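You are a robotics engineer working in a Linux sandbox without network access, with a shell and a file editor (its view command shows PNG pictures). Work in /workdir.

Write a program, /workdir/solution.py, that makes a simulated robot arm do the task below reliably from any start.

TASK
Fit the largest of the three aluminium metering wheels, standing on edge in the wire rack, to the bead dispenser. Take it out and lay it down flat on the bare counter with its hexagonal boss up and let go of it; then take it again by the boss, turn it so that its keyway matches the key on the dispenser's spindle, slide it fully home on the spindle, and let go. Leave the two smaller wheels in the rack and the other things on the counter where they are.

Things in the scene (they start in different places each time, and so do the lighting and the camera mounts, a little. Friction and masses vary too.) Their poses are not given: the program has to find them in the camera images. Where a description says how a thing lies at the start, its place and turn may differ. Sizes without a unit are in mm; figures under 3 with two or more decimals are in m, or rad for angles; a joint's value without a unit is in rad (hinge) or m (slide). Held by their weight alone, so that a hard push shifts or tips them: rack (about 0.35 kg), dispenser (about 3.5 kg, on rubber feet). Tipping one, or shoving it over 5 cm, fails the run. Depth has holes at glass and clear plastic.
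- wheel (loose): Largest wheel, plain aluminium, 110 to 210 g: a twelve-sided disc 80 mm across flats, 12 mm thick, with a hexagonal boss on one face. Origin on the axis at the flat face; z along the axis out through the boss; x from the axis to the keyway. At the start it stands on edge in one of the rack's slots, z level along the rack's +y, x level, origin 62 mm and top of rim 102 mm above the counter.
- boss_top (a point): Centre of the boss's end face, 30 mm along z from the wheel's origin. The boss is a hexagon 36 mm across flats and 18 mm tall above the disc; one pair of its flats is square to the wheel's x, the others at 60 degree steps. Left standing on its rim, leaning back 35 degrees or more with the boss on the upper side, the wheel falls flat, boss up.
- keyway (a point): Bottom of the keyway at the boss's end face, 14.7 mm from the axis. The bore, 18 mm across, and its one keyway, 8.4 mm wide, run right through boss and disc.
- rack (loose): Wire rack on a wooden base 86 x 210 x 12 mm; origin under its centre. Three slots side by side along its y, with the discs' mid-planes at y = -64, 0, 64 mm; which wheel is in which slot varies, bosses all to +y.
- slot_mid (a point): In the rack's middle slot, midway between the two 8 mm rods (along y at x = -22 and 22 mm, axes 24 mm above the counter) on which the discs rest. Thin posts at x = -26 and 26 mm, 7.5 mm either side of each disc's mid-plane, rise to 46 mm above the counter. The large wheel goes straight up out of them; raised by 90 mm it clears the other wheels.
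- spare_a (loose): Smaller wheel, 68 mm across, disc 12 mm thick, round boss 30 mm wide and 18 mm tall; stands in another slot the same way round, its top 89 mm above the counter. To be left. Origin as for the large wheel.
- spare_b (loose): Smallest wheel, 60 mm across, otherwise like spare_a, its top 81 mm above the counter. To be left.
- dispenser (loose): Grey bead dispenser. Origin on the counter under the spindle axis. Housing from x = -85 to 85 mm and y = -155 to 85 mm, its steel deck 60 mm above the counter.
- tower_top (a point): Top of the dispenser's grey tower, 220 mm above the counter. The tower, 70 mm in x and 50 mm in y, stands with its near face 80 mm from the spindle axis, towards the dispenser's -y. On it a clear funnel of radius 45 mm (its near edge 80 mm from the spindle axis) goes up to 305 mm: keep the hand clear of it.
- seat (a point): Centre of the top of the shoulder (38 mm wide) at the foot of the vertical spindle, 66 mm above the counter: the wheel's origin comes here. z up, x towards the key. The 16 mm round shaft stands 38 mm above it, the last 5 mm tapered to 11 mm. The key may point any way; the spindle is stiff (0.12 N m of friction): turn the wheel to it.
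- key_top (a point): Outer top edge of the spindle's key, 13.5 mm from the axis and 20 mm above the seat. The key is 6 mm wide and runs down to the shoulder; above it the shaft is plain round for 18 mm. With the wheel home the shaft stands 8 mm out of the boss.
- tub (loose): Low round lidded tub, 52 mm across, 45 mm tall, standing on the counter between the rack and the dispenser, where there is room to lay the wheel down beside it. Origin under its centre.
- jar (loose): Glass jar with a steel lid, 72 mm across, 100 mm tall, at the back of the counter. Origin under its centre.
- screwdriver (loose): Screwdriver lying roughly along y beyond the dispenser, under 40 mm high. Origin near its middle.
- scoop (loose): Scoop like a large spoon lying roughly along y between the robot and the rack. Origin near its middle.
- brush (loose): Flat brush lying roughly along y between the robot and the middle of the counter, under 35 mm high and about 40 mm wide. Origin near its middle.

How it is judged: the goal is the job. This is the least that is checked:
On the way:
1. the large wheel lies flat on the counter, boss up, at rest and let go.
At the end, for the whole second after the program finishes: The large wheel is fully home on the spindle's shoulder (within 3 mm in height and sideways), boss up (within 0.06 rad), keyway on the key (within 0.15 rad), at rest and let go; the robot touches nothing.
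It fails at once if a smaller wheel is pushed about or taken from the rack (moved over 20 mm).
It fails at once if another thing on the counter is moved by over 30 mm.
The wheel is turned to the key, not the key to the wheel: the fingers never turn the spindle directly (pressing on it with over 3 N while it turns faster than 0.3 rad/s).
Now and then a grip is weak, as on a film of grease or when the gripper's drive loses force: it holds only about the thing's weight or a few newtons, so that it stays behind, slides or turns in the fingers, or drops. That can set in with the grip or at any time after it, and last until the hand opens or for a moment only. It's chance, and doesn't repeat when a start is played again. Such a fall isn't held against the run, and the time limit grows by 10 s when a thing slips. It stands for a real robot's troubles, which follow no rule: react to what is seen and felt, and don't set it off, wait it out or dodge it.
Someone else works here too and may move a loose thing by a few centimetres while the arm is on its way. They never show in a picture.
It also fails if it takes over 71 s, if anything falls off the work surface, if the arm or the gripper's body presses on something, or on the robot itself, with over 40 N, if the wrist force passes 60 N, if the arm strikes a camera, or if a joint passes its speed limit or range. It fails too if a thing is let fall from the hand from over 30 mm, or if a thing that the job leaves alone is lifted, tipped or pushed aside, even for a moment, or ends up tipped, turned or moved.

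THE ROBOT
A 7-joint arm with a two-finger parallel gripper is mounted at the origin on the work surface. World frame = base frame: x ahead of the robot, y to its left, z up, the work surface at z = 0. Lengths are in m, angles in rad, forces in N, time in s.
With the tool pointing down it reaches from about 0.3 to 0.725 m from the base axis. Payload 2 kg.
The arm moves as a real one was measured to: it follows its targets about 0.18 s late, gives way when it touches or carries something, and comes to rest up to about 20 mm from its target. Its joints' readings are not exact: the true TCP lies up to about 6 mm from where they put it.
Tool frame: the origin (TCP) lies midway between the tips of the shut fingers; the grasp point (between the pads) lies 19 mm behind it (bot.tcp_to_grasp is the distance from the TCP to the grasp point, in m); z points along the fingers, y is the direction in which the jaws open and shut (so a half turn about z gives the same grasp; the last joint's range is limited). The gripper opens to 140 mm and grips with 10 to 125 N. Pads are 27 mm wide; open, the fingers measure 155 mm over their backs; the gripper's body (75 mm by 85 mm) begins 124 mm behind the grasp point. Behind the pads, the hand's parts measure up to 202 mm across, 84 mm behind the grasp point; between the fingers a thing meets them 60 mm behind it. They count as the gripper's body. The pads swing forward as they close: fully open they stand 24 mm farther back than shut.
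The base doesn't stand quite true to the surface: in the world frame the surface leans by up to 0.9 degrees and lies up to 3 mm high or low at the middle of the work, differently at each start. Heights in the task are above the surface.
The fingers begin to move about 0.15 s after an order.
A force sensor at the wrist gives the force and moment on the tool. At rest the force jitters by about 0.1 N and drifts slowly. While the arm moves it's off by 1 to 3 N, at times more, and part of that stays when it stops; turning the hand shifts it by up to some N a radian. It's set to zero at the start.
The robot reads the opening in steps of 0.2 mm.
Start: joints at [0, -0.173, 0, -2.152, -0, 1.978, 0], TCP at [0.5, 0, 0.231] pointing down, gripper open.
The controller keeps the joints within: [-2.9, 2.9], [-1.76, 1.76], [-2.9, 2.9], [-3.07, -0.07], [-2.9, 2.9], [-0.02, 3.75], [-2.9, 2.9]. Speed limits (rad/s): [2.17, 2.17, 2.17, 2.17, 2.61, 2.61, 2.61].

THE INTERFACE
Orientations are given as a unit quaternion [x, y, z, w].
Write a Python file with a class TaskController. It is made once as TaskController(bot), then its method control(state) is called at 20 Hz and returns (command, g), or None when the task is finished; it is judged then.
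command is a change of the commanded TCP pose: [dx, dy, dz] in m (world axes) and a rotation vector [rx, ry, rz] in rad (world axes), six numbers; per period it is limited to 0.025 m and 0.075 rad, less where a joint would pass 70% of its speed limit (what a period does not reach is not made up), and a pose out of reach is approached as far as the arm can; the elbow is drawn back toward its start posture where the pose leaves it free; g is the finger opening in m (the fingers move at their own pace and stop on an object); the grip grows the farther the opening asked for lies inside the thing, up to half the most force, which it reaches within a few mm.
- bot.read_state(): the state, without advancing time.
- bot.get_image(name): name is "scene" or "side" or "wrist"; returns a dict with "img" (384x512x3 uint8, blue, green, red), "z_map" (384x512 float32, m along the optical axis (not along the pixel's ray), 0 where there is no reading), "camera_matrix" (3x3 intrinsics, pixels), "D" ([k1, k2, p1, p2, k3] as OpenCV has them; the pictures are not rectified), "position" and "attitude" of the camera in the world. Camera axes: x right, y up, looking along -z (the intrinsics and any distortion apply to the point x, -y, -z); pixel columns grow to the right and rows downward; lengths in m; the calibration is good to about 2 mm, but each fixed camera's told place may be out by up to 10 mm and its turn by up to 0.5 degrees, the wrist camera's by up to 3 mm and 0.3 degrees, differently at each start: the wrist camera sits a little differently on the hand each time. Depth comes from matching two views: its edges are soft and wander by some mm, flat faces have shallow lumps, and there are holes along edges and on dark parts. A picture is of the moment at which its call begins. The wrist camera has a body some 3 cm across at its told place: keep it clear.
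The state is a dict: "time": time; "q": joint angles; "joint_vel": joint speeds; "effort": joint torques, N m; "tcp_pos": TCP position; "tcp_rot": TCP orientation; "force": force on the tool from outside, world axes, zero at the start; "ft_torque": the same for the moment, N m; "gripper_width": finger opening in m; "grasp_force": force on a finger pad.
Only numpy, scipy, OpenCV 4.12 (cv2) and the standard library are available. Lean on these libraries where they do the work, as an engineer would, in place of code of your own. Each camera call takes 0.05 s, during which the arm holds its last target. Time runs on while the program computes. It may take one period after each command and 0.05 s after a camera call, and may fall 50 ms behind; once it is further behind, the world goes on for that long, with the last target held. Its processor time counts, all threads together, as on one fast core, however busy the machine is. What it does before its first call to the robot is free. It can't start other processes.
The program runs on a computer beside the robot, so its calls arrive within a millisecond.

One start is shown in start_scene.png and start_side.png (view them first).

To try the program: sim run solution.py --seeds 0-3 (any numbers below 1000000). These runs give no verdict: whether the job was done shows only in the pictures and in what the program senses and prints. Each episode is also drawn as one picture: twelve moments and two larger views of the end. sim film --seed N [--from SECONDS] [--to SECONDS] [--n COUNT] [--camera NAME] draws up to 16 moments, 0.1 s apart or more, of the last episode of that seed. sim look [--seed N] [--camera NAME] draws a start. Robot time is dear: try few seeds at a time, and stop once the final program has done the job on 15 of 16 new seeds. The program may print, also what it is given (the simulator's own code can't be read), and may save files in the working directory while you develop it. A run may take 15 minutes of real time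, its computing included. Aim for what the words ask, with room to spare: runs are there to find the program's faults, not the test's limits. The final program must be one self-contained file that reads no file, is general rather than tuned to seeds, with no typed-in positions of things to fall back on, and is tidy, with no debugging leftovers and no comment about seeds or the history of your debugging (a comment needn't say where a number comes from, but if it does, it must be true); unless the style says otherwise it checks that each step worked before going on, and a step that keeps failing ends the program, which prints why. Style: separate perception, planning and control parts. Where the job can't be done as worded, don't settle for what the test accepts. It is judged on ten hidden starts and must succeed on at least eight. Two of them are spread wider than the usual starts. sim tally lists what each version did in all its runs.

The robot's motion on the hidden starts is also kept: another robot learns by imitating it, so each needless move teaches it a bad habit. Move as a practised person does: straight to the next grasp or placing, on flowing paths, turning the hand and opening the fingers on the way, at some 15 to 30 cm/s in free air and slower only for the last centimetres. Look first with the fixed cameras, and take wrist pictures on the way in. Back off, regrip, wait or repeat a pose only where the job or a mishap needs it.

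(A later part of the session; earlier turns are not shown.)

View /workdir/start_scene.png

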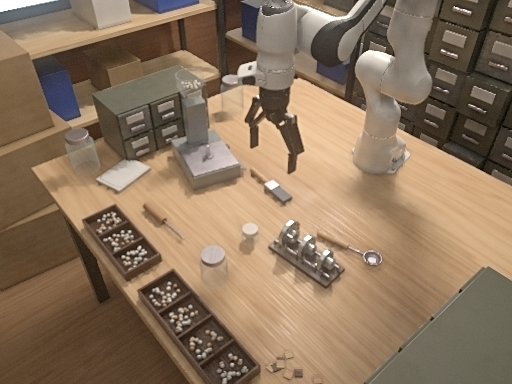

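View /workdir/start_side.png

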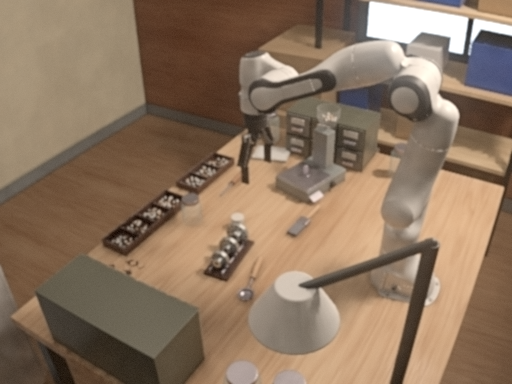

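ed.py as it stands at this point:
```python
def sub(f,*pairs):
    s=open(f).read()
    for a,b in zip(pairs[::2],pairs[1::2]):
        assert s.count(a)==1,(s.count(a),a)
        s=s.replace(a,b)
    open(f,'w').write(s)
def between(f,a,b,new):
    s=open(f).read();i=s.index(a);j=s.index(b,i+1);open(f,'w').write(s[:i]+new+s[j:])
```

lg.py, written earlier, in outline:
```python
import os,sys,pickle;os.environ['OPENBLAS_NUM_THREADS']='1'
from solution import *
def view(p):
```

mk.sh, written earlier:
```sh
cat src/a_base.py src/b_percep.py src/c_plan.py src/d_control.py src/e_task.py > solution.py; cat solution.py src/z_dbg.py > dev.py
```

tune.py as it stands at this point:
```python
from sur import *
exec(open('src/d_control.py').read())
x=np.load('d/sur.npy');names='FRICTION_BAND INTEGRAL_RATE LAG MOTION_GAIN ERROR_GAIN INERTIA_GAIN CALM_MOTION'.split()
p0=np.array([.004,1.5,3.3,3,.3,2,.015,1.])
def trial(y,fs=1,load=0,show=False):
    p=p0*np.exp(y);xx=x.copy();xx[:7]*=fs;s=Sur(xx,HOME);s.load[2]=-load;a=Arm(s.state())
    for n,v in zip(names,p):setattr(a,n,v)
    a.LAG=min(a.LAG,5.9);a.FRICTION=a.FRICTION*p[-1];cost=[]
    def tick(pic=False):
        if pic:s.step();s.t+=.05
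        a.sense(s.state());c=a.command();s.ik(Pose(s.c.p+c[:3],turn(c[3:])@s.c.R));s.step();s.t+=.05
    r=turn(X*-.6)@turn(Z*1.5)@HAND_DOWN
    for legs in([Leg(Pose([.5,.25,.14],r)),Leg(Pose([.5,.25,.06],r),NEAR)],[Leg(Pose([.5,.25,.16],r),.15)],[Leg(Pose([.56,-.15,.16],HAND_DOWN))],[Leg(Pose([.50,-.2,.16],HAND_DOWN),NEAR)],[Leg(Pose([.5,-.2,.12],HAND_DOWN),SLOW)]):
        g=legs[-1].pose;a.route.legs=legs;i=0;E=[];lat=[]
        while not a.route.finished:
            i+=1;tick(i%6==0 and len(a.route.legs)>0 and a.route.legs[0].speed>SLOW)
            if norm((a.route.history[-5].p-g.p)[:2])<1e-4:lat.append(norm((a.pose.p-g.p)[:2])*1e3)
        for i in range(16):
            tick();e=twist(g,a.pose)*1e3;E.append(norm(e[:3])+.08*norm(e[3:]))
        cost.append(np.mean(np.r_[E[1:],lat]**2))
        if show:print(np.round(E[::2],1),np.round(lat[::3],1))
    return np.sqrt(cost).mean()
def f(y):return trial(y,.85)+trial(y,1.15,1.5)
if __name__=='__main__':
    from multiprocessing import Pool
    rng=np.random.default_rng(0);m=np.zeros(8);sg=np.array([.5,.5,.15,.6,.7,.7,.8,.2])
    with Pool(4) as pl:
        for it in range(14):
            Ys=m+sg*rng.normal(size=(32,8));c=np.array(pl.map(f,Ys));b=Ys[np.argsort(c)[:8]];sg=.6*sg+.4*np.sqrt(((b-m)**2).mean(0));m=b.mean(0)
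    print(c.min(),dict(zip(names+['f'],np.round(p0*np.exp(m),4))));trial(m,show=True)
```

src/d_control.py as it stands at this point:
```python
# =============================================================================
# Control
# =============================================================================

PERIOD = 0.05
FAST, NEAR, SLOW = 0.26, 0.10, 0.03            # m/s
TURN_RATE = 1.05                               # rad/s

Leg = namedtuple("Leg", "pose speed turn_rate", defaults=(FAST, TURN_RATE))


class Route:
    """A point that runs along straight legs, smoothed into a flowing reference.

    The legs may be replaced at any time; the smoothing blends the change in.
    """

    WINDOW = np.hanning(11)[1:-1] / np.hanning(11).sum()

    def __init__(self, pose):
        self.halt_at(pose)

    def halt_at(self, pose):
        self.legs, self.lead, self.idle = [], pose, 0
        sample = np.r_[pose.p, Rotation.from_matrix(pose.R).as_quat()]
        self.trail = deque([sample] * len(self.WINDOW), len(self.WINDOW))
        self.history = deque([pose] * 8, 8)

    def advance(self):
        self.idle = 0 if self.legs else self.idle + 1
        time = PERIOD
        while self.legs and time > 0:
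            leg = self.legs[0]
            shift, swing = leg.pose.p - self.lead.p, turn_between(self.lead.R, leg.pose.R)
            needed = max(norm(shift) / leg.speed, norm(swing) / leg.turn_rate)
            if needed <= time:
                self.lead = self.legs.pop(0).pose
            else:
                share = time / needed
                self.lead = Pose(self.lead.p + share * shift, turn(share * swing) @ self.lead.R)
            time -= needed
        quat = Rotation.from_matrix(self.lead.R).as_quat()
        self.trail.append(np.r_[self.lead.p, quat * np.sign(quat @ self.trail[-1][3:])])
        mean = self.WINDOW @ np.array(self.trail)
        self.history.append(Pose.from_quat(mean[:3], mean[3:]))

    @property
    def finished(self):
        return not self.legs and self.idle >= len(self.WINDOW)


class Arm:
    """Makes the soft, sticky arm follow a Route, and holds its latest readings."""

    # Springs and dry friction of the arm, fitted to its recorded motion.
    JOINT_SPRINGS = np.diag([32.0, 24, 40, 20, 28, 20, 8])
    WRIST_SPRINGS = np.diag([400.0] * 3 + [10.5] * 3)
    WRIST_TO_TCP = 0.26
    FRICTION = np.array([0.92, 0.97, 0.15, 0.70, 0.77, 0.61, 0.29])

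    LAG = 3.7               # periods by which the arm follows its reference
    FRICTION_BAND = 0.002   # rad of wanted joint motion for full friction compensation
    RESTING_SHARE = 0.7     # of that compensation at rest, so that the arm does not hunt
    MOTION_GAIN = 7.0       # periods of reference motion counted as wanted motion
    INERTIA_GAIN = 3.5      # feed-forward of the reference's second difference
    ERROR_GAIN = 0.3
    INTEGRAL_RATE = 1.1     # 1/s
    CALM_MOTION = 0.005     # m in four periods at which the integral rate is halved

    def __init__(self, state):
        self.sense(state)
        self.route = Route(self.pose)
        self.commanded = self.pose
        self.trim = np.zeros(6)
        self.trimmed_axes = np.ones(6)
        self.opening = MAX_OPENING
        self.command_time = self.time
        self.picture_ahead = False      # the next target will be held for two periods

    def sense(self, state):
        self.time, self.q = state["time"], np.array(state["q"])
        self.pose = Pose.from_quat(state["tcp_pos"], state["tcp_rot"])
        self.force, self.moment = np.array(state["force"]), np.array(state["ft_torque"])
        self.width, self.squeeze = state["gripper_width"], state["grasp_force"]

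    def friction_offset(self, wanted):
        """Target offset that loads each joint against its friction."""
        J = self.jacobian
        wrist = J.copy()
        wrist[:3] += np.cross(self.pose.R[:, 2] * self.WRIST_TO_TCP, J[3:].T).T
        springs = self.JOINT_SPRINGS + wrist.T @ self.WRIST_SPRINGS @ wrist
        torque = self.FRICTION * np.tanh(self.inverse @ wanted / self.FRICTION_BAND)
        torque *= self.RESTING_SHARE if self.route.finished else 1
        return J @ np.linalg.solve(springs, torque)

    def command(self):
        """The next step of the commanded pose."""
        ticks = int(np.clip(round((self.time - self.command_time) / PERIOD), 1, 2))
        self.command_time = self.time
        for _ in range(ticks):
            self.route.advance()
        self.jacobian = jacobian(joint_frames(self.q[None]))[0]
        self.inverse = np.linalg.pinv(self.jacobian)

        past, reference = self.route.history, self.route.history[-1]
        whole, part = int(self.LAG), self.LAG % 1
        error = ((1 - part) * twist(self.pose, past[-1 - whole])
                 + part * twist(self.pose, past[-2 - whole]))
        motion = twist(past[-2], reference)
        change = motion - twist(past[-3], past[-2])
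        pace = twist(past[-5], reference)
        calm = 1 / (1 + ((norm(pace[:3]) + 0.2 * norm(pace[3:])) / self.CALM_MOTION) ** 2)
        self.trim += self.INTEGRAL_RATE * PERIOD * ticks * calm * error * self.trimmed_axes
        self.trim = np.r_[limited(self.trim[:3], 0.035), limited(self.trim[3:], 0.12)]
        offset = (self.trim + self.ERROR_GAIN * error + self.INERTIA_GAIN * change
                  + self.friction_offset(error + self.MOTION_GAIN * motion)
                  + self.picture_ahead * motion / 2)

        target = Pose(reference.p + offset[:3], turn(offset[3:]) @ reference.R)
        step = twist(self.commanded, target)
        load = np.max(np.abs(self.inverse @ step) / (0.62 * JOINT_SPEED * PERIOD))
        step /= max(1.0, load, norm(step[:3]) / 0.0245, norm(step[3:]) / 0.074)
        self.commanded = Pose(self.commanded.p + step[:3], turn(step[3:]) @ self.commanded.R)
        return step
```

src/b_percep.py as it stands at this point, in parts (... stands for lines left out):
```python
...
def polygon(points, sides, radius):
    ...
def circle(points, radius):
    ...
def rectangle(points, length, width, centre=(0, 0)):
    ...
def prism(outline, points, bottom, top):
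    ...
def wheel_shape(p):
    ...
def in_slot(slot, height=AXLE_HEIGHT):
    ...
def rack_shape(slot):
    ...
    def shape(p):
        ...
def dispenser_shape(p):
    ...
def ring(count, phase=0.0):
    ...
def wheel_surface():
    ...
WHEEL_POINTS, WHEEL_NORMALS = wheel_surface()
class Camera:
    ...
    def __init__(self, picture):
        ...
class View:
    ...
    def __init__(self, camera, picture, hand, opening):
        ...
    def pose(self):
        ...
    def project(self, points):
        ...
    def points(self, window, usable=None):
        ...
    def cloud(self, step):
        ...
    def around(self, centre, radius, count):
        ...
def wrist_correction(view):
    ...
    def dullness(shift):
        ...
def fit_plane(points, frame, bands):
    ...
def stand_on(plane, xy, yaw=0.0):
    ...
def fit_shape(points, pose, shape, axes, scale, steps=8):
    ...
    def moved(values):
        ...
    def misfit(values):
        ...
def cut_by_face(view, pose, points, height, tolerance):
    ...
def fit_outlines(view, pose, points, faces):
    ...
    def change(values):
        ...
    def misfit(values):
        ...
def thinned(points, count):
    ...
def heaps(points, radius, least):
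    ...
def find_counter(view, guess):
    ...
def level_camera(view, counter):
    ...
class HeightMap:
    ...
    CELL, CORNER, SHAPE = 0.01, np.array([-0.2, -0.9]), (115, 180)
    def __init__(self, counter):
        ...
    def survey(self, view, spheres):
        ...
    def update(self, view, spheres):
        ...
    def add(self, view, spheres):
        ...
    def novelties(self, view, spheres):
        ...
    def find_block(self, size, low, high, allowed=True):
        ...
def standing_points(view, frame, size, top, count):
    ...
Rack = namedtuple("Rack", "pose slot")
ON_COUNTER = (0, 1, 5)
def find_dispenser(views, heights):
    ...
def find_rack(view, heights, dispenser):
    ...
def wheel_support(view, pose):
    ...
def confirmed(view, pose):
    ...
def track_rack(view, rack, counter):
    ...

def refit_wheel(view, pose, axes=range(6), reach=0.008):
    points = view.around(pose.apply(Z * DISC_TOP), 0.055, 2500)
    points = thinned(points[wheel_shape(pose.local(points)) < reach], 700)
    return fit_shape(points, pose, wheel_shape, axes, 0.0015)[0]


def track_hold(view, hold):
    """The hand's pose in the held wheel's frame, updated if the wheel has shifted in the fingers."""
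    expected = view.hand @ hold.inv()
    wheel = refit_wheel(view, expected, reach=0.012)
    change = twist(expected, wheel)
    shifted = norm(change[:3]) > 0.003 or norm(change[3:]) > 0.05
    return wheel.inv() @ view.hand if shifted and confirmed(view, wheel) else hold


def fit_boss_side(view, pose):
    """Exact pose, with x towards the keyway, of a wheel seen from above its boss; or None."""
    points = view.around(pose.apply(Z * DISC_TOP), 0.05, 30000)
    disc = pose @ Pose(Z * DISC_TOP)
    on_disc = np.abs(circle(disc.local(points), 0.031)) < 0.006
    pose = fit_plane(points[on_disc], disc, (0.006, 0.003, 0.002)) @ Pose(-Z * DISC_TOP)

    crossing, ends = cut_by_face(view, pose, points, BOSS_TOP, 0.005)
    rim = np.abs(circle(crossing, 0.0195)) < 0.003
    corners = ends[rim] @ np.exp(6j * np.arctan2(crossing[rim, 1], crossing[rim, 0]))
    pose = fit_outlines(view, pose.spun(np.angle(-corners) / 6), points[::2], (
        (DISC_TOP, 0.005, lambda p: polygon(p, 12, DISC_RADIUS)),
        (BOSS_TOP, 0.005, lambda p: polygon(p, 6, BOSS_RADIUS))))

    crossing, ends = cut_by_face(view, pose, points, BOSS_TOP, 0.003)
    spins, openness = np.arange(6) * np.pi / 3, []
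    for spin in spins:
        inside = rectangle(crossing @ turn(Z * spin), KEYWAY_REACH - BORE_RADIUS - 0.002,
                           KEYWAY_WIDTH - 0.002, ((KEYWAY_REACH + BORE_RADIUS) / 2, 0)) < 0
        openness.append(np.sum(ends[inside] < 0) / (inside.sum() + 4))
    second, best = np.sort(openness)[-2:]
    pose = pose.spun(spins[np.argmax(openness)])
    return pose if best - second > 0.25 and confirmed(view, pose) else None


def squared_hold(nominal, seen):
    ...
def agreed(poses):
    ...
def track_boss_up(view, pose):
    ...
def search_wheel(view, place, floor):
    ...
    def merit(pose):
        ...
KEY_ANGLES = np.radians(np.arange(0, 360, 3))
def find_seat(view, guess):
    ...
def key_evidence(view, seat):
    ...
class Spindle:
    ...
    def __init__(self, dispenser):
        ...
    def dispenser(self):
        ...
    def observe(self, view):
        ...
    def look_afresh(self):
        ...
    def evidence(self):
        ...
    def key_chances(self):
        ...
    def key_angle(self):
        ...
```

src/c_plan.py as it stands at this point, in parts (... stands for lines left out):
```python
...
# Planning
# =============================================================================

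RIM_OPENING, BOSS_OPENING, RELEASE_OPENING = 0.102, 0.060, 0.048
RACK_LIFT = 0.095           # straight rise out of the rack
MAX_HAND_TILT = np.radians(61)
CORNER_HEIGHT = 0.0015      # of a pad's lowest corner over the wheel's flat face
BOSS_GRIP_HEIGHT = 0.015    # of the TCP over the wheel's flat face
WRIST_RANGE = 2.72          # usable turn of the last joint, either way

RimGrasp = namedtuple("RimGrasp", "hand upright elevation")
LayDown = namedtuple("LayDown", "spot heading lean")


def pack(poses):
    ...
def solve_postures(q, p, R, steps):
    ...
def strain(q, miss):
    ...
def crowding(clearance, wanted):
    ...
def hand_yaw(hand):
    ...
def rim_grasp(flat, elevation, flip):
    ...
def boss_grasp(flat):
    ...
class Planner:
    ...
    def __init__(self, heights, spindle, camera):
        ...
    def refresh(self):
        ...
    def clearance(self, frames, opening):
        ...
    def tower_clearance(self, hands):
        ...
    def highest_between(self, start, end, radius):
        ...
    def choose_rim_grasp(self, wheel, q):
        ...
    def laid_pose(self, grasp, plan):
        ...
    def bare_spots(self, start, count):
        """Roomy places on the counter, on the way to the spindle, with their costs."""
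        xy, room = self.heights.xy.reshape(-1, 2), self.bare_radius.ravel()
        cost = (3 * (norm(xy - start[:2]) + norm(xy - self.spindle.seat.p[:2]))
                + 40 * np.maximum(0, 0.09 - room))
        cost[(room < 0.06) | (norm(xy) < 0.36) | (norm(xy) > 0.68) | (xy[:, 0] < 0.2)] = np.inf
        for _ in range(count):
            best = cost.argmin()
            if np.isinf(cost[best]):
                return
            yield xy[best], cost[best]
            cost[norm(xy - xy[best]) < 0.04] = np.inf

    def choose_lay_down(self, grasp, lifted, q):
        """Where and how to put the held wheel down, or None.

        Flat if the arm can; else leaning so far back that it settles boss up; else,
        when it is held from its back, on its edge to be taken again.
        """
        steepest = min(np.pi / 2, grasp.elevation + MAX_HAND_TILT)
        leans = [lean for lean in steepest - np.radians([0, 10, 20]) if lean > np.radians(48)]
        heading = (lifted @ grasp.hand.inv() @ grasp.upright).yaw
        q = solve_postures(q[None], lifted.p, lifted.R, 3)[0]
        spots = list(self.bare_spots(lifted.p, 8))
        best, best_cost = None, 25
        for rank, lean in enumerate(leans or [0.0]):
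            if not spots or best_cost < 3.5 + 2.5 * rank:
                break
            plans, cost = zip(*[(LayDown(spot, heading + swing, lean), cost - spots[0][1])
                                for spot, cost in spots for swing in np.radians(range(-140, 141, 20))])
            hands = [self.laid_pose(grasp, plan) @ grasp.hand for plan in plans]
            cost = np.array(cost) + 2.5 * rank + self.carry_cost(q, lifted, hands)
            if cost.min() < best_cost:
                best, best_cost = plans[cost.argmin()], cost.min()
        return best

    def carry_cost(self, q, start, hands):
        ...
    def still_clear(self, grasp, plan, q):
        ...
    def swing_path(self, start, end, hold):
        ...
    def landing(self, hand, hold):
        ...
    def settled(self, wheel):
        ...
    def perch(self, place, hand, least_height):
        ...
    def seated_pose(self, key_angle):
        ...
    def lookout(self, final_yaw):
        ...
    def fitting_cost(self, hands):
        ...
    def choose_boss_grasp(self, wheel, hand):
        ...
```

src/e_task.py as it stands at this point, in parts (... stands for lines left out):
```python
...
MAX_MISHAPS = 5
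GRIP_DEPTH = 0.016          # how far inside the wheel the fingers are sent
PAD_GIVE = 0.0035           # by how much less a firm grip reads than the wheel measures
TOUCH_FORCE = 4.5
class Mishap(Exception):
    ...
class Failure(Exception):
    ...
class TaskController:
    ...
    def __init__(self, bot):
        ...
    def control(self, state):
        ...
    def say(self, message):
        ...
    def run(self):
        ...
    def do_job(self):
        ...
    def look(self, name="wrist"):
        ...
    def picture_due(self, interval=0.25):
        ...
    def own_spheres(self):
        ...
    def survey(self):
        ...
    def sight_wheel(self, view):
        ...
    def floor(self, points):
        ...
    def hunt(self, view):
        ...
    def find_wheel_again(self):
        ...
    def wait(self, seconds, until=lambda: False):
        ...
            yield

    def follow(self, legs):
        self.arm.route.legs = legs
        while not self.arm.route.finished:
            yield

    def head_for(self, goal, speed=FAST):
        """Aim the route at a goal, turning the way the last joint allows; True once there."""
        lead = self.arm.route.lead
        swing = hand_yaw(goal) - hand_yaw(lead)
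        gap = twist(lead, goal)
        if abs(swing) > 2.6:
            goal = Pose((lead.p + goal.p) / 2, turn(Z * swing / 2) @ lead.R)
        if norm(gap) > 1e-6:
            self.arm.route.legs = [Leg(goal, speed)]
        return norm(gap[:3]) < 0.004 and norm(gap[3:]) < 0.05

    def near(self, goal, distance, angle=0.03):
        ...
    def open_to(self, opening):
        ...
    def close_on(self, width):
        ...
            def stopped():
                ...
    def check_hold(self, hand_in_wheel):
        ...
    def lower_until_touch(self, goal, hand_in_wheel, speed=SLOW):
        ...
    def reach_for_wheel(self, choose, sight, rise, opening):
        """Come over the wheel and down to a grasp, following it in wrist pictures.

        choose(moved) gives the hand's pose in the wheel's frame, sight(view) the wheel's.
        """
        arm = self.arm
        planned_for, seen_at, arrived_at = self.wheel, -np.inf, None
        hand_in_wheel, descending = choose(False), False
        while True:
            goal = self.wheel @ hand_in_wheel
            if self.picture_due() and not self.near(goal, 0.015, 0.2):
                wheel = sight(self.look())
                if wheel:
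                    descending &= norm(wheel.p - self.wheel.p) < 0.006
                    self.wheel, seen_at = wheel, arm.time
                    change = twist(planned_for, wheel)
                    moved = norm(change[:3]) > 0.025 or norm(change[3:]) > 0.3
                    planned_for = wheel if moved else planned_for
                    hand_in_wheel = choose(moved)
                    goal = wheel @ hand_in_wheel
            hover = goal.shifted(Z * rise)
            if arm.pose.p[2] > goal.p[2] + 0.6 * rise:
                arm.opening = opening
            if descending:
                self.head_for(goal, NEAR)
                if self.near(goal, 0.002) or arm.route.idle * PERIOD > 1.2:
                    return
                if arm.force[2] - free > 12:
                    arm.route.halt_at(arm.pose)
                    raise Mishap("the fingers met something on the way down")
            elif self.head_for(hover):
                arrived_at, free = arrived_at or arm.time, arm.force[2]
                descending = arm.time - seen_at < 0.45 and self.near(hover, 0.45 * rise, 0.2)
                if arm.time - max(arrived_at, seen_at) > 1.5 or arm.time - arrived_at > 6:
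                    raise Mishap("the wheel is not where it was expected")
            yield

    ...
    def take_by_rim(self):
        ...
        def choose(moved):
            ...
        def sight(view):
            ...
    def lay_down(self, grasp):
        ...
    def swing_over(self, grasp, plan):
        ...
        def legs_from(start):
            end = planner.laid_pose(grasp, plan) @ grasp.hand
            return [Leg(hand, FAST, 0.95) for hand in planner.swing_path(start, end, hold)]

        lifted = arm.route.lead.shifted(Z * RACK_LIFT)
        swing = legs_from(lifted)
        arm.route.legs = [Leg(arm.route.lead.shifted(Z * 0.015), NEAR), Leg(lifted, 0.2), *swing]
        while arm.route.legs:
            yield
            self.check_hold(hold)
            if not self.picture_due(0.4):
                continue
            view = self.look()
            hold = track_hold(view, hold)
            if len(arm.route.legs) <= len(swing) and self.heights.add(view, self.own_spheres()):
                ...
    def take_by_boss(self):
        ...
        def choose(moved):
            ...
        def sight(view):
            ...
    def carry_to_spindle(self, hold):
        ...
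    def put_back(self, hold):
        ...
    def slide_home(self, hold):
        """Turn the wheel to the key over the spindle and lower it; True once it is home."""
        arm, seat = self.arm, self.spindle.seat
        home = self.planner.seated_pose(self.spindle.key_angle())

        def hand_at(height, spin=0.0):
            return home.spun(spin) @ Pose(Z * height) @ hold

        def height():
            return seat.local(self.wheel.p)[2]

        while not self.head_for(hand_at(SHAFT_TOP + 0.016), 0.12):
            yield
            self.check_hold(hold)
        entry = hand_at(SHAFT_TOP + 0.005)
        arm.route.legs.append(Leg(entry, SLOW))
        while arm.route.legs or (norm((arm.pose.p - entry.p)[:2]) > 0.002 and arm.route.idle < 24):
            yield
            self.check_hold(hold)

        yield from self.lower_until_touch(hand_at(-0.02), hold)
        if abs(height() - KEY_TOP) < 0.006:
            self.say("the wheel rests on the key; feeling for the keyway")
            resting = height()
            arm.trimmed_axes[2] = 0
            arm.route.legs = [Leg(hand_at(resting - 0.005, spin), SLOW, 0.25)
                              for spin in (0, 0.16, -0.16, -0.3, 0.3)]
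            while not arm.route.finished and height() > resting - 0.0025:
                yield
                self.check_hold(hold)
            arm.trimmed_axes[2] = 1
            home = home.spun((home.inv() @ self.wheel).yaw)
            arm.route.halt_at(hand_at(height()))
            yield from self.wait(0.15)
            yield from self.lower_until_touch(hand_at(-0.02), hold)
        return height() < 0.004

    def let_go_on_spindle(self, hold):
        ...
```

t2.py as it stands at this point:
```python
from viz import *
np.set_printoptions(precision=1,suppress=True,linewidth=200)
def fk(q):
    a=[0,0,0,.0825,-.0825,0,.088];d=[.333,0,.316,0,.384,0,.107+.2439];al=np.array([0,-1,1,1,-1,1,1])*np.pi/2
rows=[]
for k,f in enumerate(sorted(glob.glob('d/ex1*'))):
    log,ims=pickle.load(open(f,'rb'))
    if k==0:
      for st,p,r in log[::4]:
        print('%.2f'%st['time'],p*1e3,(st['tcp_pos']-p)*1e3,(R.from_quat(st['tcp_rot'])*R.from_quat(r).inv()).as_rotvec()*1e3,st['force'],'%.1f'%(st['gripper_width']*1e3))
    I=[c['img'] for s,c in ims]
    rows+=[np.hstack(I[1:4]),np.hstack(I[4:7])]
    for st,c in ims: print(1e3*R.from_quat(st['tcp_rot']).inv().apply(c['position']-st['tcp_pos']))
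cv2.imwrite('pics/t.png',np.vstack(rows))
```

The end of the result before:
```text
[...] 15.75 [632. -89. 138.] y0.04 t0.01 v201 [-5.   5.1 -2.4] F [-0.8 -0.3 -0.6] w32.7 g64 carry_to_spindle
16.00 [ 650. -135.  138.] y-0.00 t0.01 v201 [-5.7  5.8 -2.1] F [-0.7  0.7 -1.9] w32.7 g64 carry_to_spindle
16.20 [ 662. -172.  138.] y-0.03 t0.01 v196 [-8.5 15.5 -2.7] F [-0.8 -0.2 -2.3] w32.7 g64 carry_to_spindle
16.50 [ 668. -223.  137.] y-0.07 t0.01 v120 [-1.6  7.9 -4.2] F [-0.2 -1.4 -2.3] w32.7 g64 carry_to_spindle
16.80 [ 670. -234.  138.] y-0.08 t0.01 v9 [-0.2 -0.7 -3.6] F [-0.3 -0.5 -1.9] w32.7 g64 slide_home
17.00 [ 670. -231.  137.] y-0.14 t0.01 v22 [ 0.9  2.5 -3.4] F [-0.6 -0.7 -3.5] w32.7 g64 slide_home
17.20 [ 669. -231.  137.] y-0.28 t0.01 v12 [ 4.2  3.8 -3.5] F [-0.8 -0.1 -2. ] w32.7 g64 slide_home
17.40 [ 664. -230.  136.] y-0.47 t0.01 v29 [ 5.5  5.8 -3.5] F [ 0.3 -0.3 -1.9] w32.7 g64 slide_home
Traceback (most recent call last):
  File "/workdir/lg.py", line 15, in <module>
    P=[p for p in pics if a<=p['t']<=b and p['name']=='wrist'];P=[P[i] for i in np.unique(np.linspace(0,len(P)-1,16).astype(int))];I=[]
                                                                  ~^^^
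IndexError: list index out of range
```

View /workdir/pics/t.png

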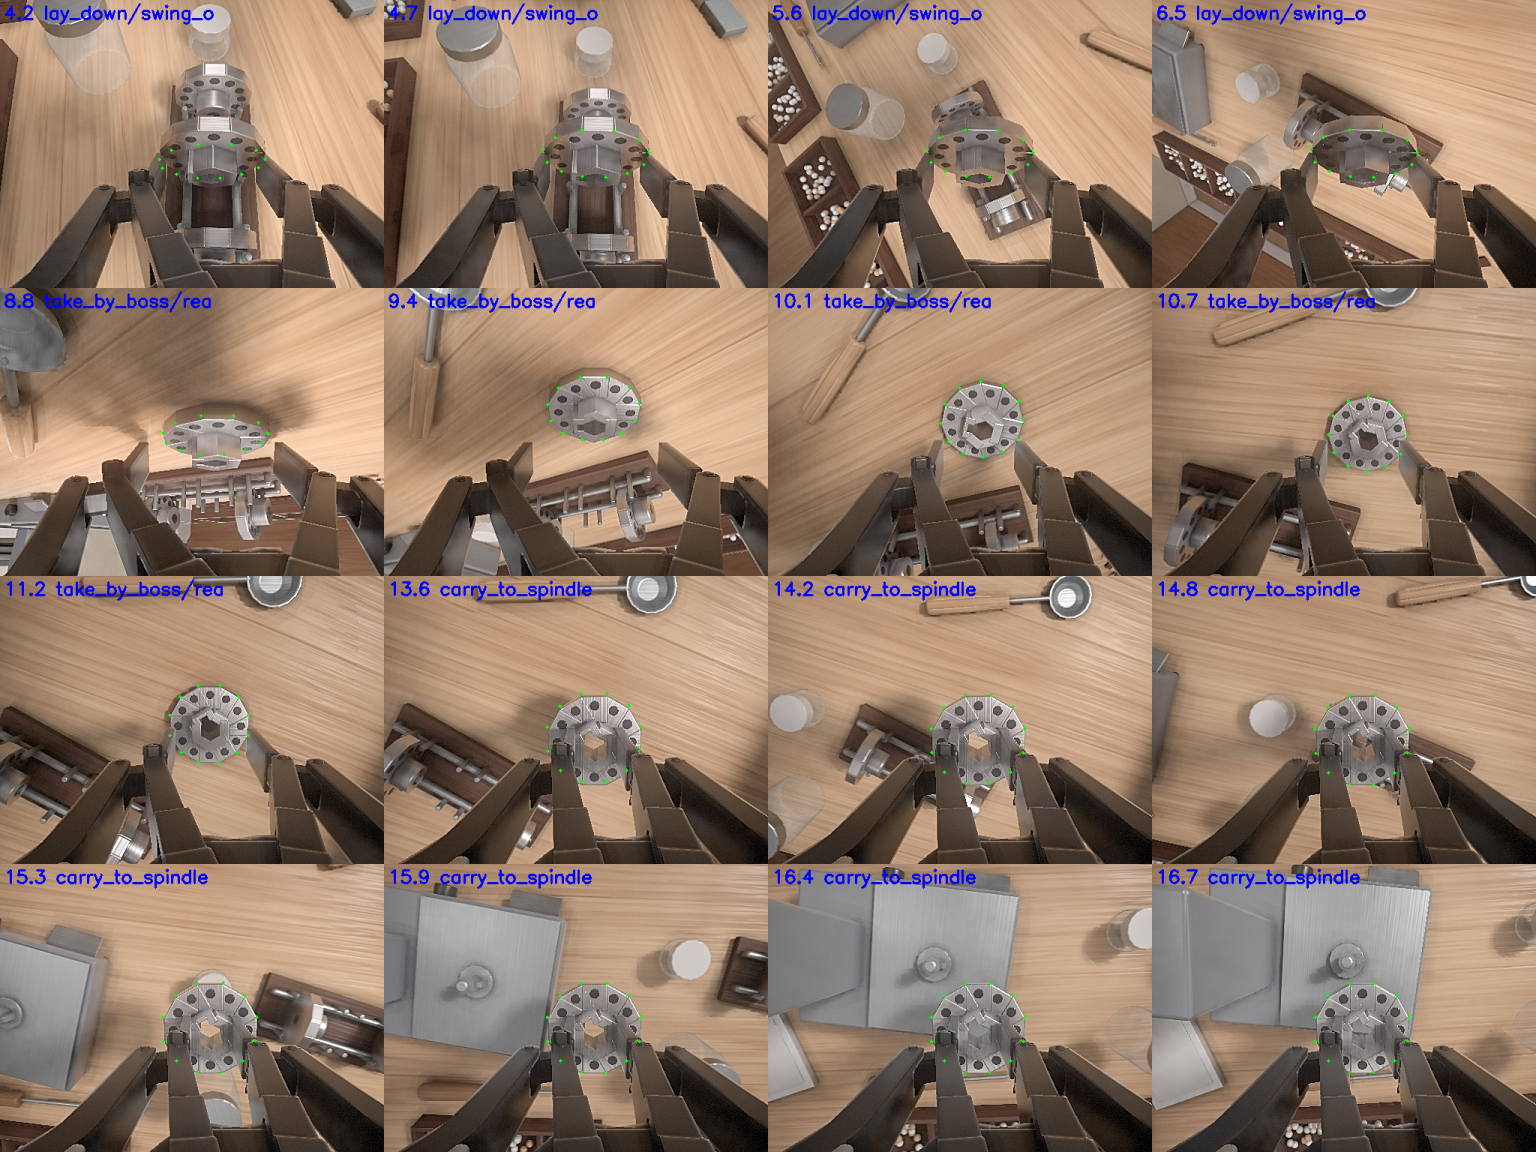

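```bash
cd /workdir; python3 - <<'E'
from ed import *
sub('src/d_control.py','''    def advance(self):
        self.idle = 0 if self.legs else self.idle + 1
        time = PERIOD
''','''    def advance(self, time, inverse_jacobian):
        """Run on for a time, no faster than the joints can comfortably go."""
        self.idle = 0 if self.legs else self.idle + 1
''','''            needed = max(norm(shift) / leg.speed, norm(swing) / leg.turn_rate)
''','''            joints = np.abs(inverse_jacobian @ np.r_[shift, swing]) / (JOINT_PACE * JOINT_SPEED)
            needed = max(norm(shift) / leg.speed, norm(swing) / leg.turn_rate, joints.max())
''','''
Leg = ''','''JOINT_PACE = np.array([0.43] * 6 + [0.52])     # share of each joint's speed limit

Leg = ''','''        for _ in range(ticks):
            self.route.advance()
''','''        lead = self.route.lead
        ahead = np.linalg.pinv(jacobian(solve_postures(self.q[None], lead.p, lead.R, 2)[1])[0])
        for _ in range(ticks):
            self.route.advance(PERIOD * np.clip(1.3 - self.backlog / 0.015, 0.1, 1), ahead)
''','''        self.command_time = self.time
        self.picture''','''        self.command_time = self.time
        self.backlog = 0.0              # how far the step limits keep the command behind
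        self.picture''','''        return step
''','''        self.backlog = norm(twist(self.commanded, target) * [1, 1, 1, 0.2, 0.2, 0.2])
        return step
''')
between('src/b_percep.py','def track_hold','def fit_boss_side','''def track_hold(view, hold):
    """The hand's pose in the held wheel's frame, updated if the wheel has slid between the pads."""
    points = view.around((view.hand @ hold.inv()).apply(Z * DISC_TOP), 0.055, 4000)

    def held_shape(p):
        return wheel_shape(hold.apply(p))

    local = view.hand.local(points)
    local = thinned(local[(held_shape(local) < 0.012) & (np.abs(local[:, 1]) < 0.033)], 700)
    slide, _ = fit_shape(local, Pose(), held_shape, (0, 2, 4), 0.0015)
    if (norm(slide.p) > 0.003 or slide.tilt > 0.06) and confirmed(view, view.hand @ slide @ hold.inv()):
        return hold @ slide.inv()
    return hold


''')
sub('src/c_plan.py','BOSS_GRIP_HEIGHT = 0.015 ','BOSS_GRIP_HEIGHT = 0.016 ','''        cost = (3 * (norm(xy - start[:2]) + norm(xy - self.spindle.seat.p[:2]))
                + 40 * np.maximum(0, 0.09 - room))
        cost[(room < 0.06) | (norm(xy) < 0.36) | (norm(xy) > 0.68) | (xy[:, 0] < 0.2)] = np.inf
''','''        dispenser = self.spindle.dispenser
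        cost = (6 * (norm(xy - start[:2]) + norm(xy - dispenser.p[:2]))
                + 35 * np.maximum(0, 0.08 - room))
        behind = (xy - dispenser.p[:2]) @ dispenser.R[:2, 1] < 0.06
        cost[behind | (room < 0.055) | (norm(xy) < 0.36) | (norm(xy) > 0.68) | (xy[:, 0] < 0.2)] = np.inf
''','lifted.p, 8)','lifted.p, 12)','> 0.052','> 0.048','< 0.04] = np.inf','< 0.035] = np.inf')
sub('src/e_task.py','''                if self.near(goal, 0.002) or arm.route.idle * PERIOD > 1.2:
''','''                miss = (arm.pose.p - goal.p) @ self.wheel.R / [0.004, 0.004, 0.0018]
                if (norm(miss) < 1 and self.near(goal, 0.004)) or arm.route.idle * PERIOD > 1.2:
''','def head_for(self, goal, speed=FAST)','def head_for(self, goal, speed=FAST, turn_rate=TURN_RATE)','[Leg(goal, speed)]','[Leg(goal, speed, turn_rate)]',
'0.016), 0.12)','0.016), 0.12, 1.35)','if not self.picture_due(0.4):','if len(arm.route.legs) > len(swing) or not self.picture_due(0.4):','if len(arm.route.legs) <= len(swing) and self.heights','if self.heights')
E
sh mk.sh; cat > t7.py <<'E'
from lg import *
import time,solution
out=[]
for n in '33466438 38689998 10294219 88353 3962990 83444 33036449 36350679 46415432 65565670'.split():
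    log,pics=load(n);V=[view(p) for p in pics[:3]];w=V[2];counter=find_counter(w,Pose([.5,0,0]));H=HeightMap(counter);cam=w.hand.local(w.pose.p)
    c,r=robot_spheres(joint_frames(HOME[None]),.14,cam)
    for v in V:H.update(v,(c[0],r))
    disp=find_dispenser([V[1],V[0]],H);rack=find_rack(V[1],H,disp);sp=Spindle(disp);sp.observe(w);P=Planner(H,sp,cam);W=rack.pose@in_slot(rack.slot);g=P.choose_rim_grasp(W,HOME)
    q=[l[0]['q'] for l in log if 'lay_down' in l[1]][0];h=(W@g.hand).shifted(Z*.095);t=time.time();pl=P.choose_lay_down(g,h,q);t=time.time()-t
    h2=P.laid_pose(g,pl)@g.hand
    sl=[]
    for p in pics:
        if p['phase'].startswith('lay_down') and p['name']=='wrist':
            v=view(p);f=solution.fit_shape
            def spy(*a):
                r=f(*a);sl.append(np.r_[r[0].p[::2]*1e3,r[0].tilt*100]);return r
            solution.fit_shape=spy;track_hold(v,g.hand);solution.fit_shape=f
    print(n,'el %.0f'%np.degrees(g.elevation),pl.spot*1e3,np.degrees(pl[1:]),P.carry_cost(q[None],h,[h2]),'%.3f'%t,'slide',np.mean(sl,0),np.std(sl,0))
    im=cv2.resize(cv2.applyColorMap(np.clip(np.nan_to_num(H.height,nan=-1)/.2*255+25,0,255).astype(np.uint8),cv2.COLORMAP_TURBO),None,fx=5,fy=5,interpolation=0)
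    px=lambda p:tuple(((p[:2]-H.CORNER)*500).astype(int)[::-1].tolist())
    for s,_ in P.bare_spots(h.p,12):cv2.circle(im,px(s),2,(255,255,255),-1)
    cv2.circle(im,px(pl.spot),20,(255,255,255));cv2.line(im,px(h2.p),px(h2.apply(-Z*.35)),(0,0,0),2);out.append(im[150:525,250:700])
out+=[out[0]*0]*2;cv2.imwrite('pics/t.png',np.vstack([np.hstack(out[i:i+4]) for i in range(0,12,4)]))
E
python3 t7.py
```

View /workdir/pics/t.png

```text
Traceback (most recent call last):
  File "/workdir/t7.py", line 10, in <module>
    h2=P.laid_pose(g,pl)@g.hand
       ~~~~~~~~~~~^^^^^^
  File "/workdir/solution.py", line 903, in laid_pose
    ground = stand_on(self.heights.counter, plan.spot, plan.heading)
                                            ^^^^^^^^^
AttributeError: 'NoneType' object has no attribute 'spot'
```

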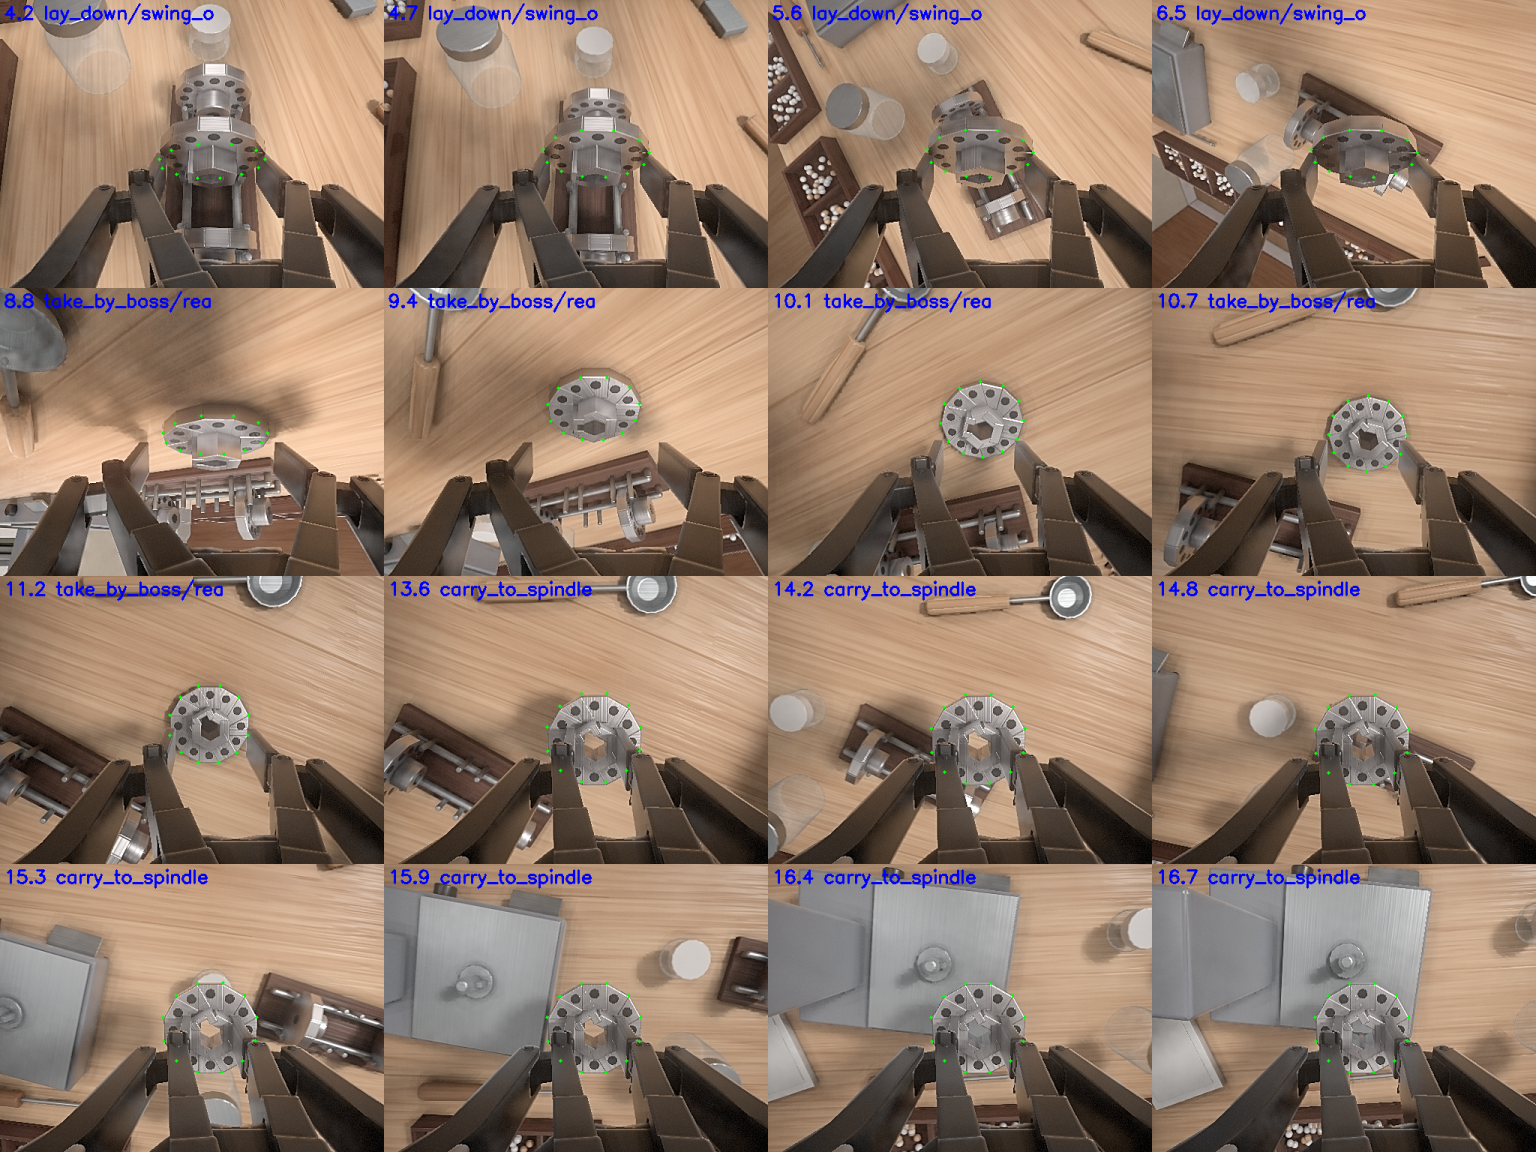

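```bash
cd /workdir; python3 - <<'E'
from ed import *
sub('t7.py','w=V[2];counter','w=V[2]\n    for v in V:v.camera.correction=Pose()\n    w.camera.correction=wrist_correction(w);counter','    for v in V:H.update','    for v in V[:2]:v.camera.correction=level_camera(v,counter)\n    for v in V:H.update','    sl=[]\n','    sl=[];w.camera.correction=Pose()\n')
E
python3 t7.py
```

View /workdir/pics/t.png

```text
33466438 el 45 [515. 115.] [25.6 90. ] [1.8] 0.044 slide [-1.4 -0.3  0.4] [1.6 1.4 0.3]
38689998 el 30 [525. 155.] [16.2 90. ] [4.1] 0.044 slide [ 0.1 -2.1  0.7] [1.5 1.  0.3]
10294219 el 40 [625. 155.] [ 6.8 90. ] [2.2] 0.042 slide [1.6 1.2 2.7] [0.8 0.8 1. ]
88353 el 40 [605.  95.] [-31.4  90. ] [3.3] 0.044 slide [-2.   0.2  1. ] [0.2 0.1 0.5]
3962990 el 30 [525. 185.] [-8.4 90. ] [4.3] 0.043 slide [-3.8 -0.6  1.7] [0.1 0.1 0.4]
83444 el 35 [515.  75.] [-154.4   90. ] [3.6] 0.042 slide [ 0.1 -0.8  0.2] [0.1 0.1 0.2]
33036449 el 45 [565. 115.] [-0. 90.] [1.9] 0.044 slide [-5.   1.1  1. ] [0.2 0.1 0.3]
36350679 el 20 [645.  -5.] [12.8 81. ] [3.9] 0.046 slide [2.6 1.1 0.5] [0.5 2.1 0.4]
46415432 el 40 [615.  55.] [-36.2  90. ] [4.3] 0.044 slide [-1.2  0.1  0.5] [0.1 0.  0.2]
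65565670 el 35 [475.  25.] [-9.4 90. ] [5.] 0.046 slide [-3.9  0.5 10. ] [0.2 0.1 0.3]
```

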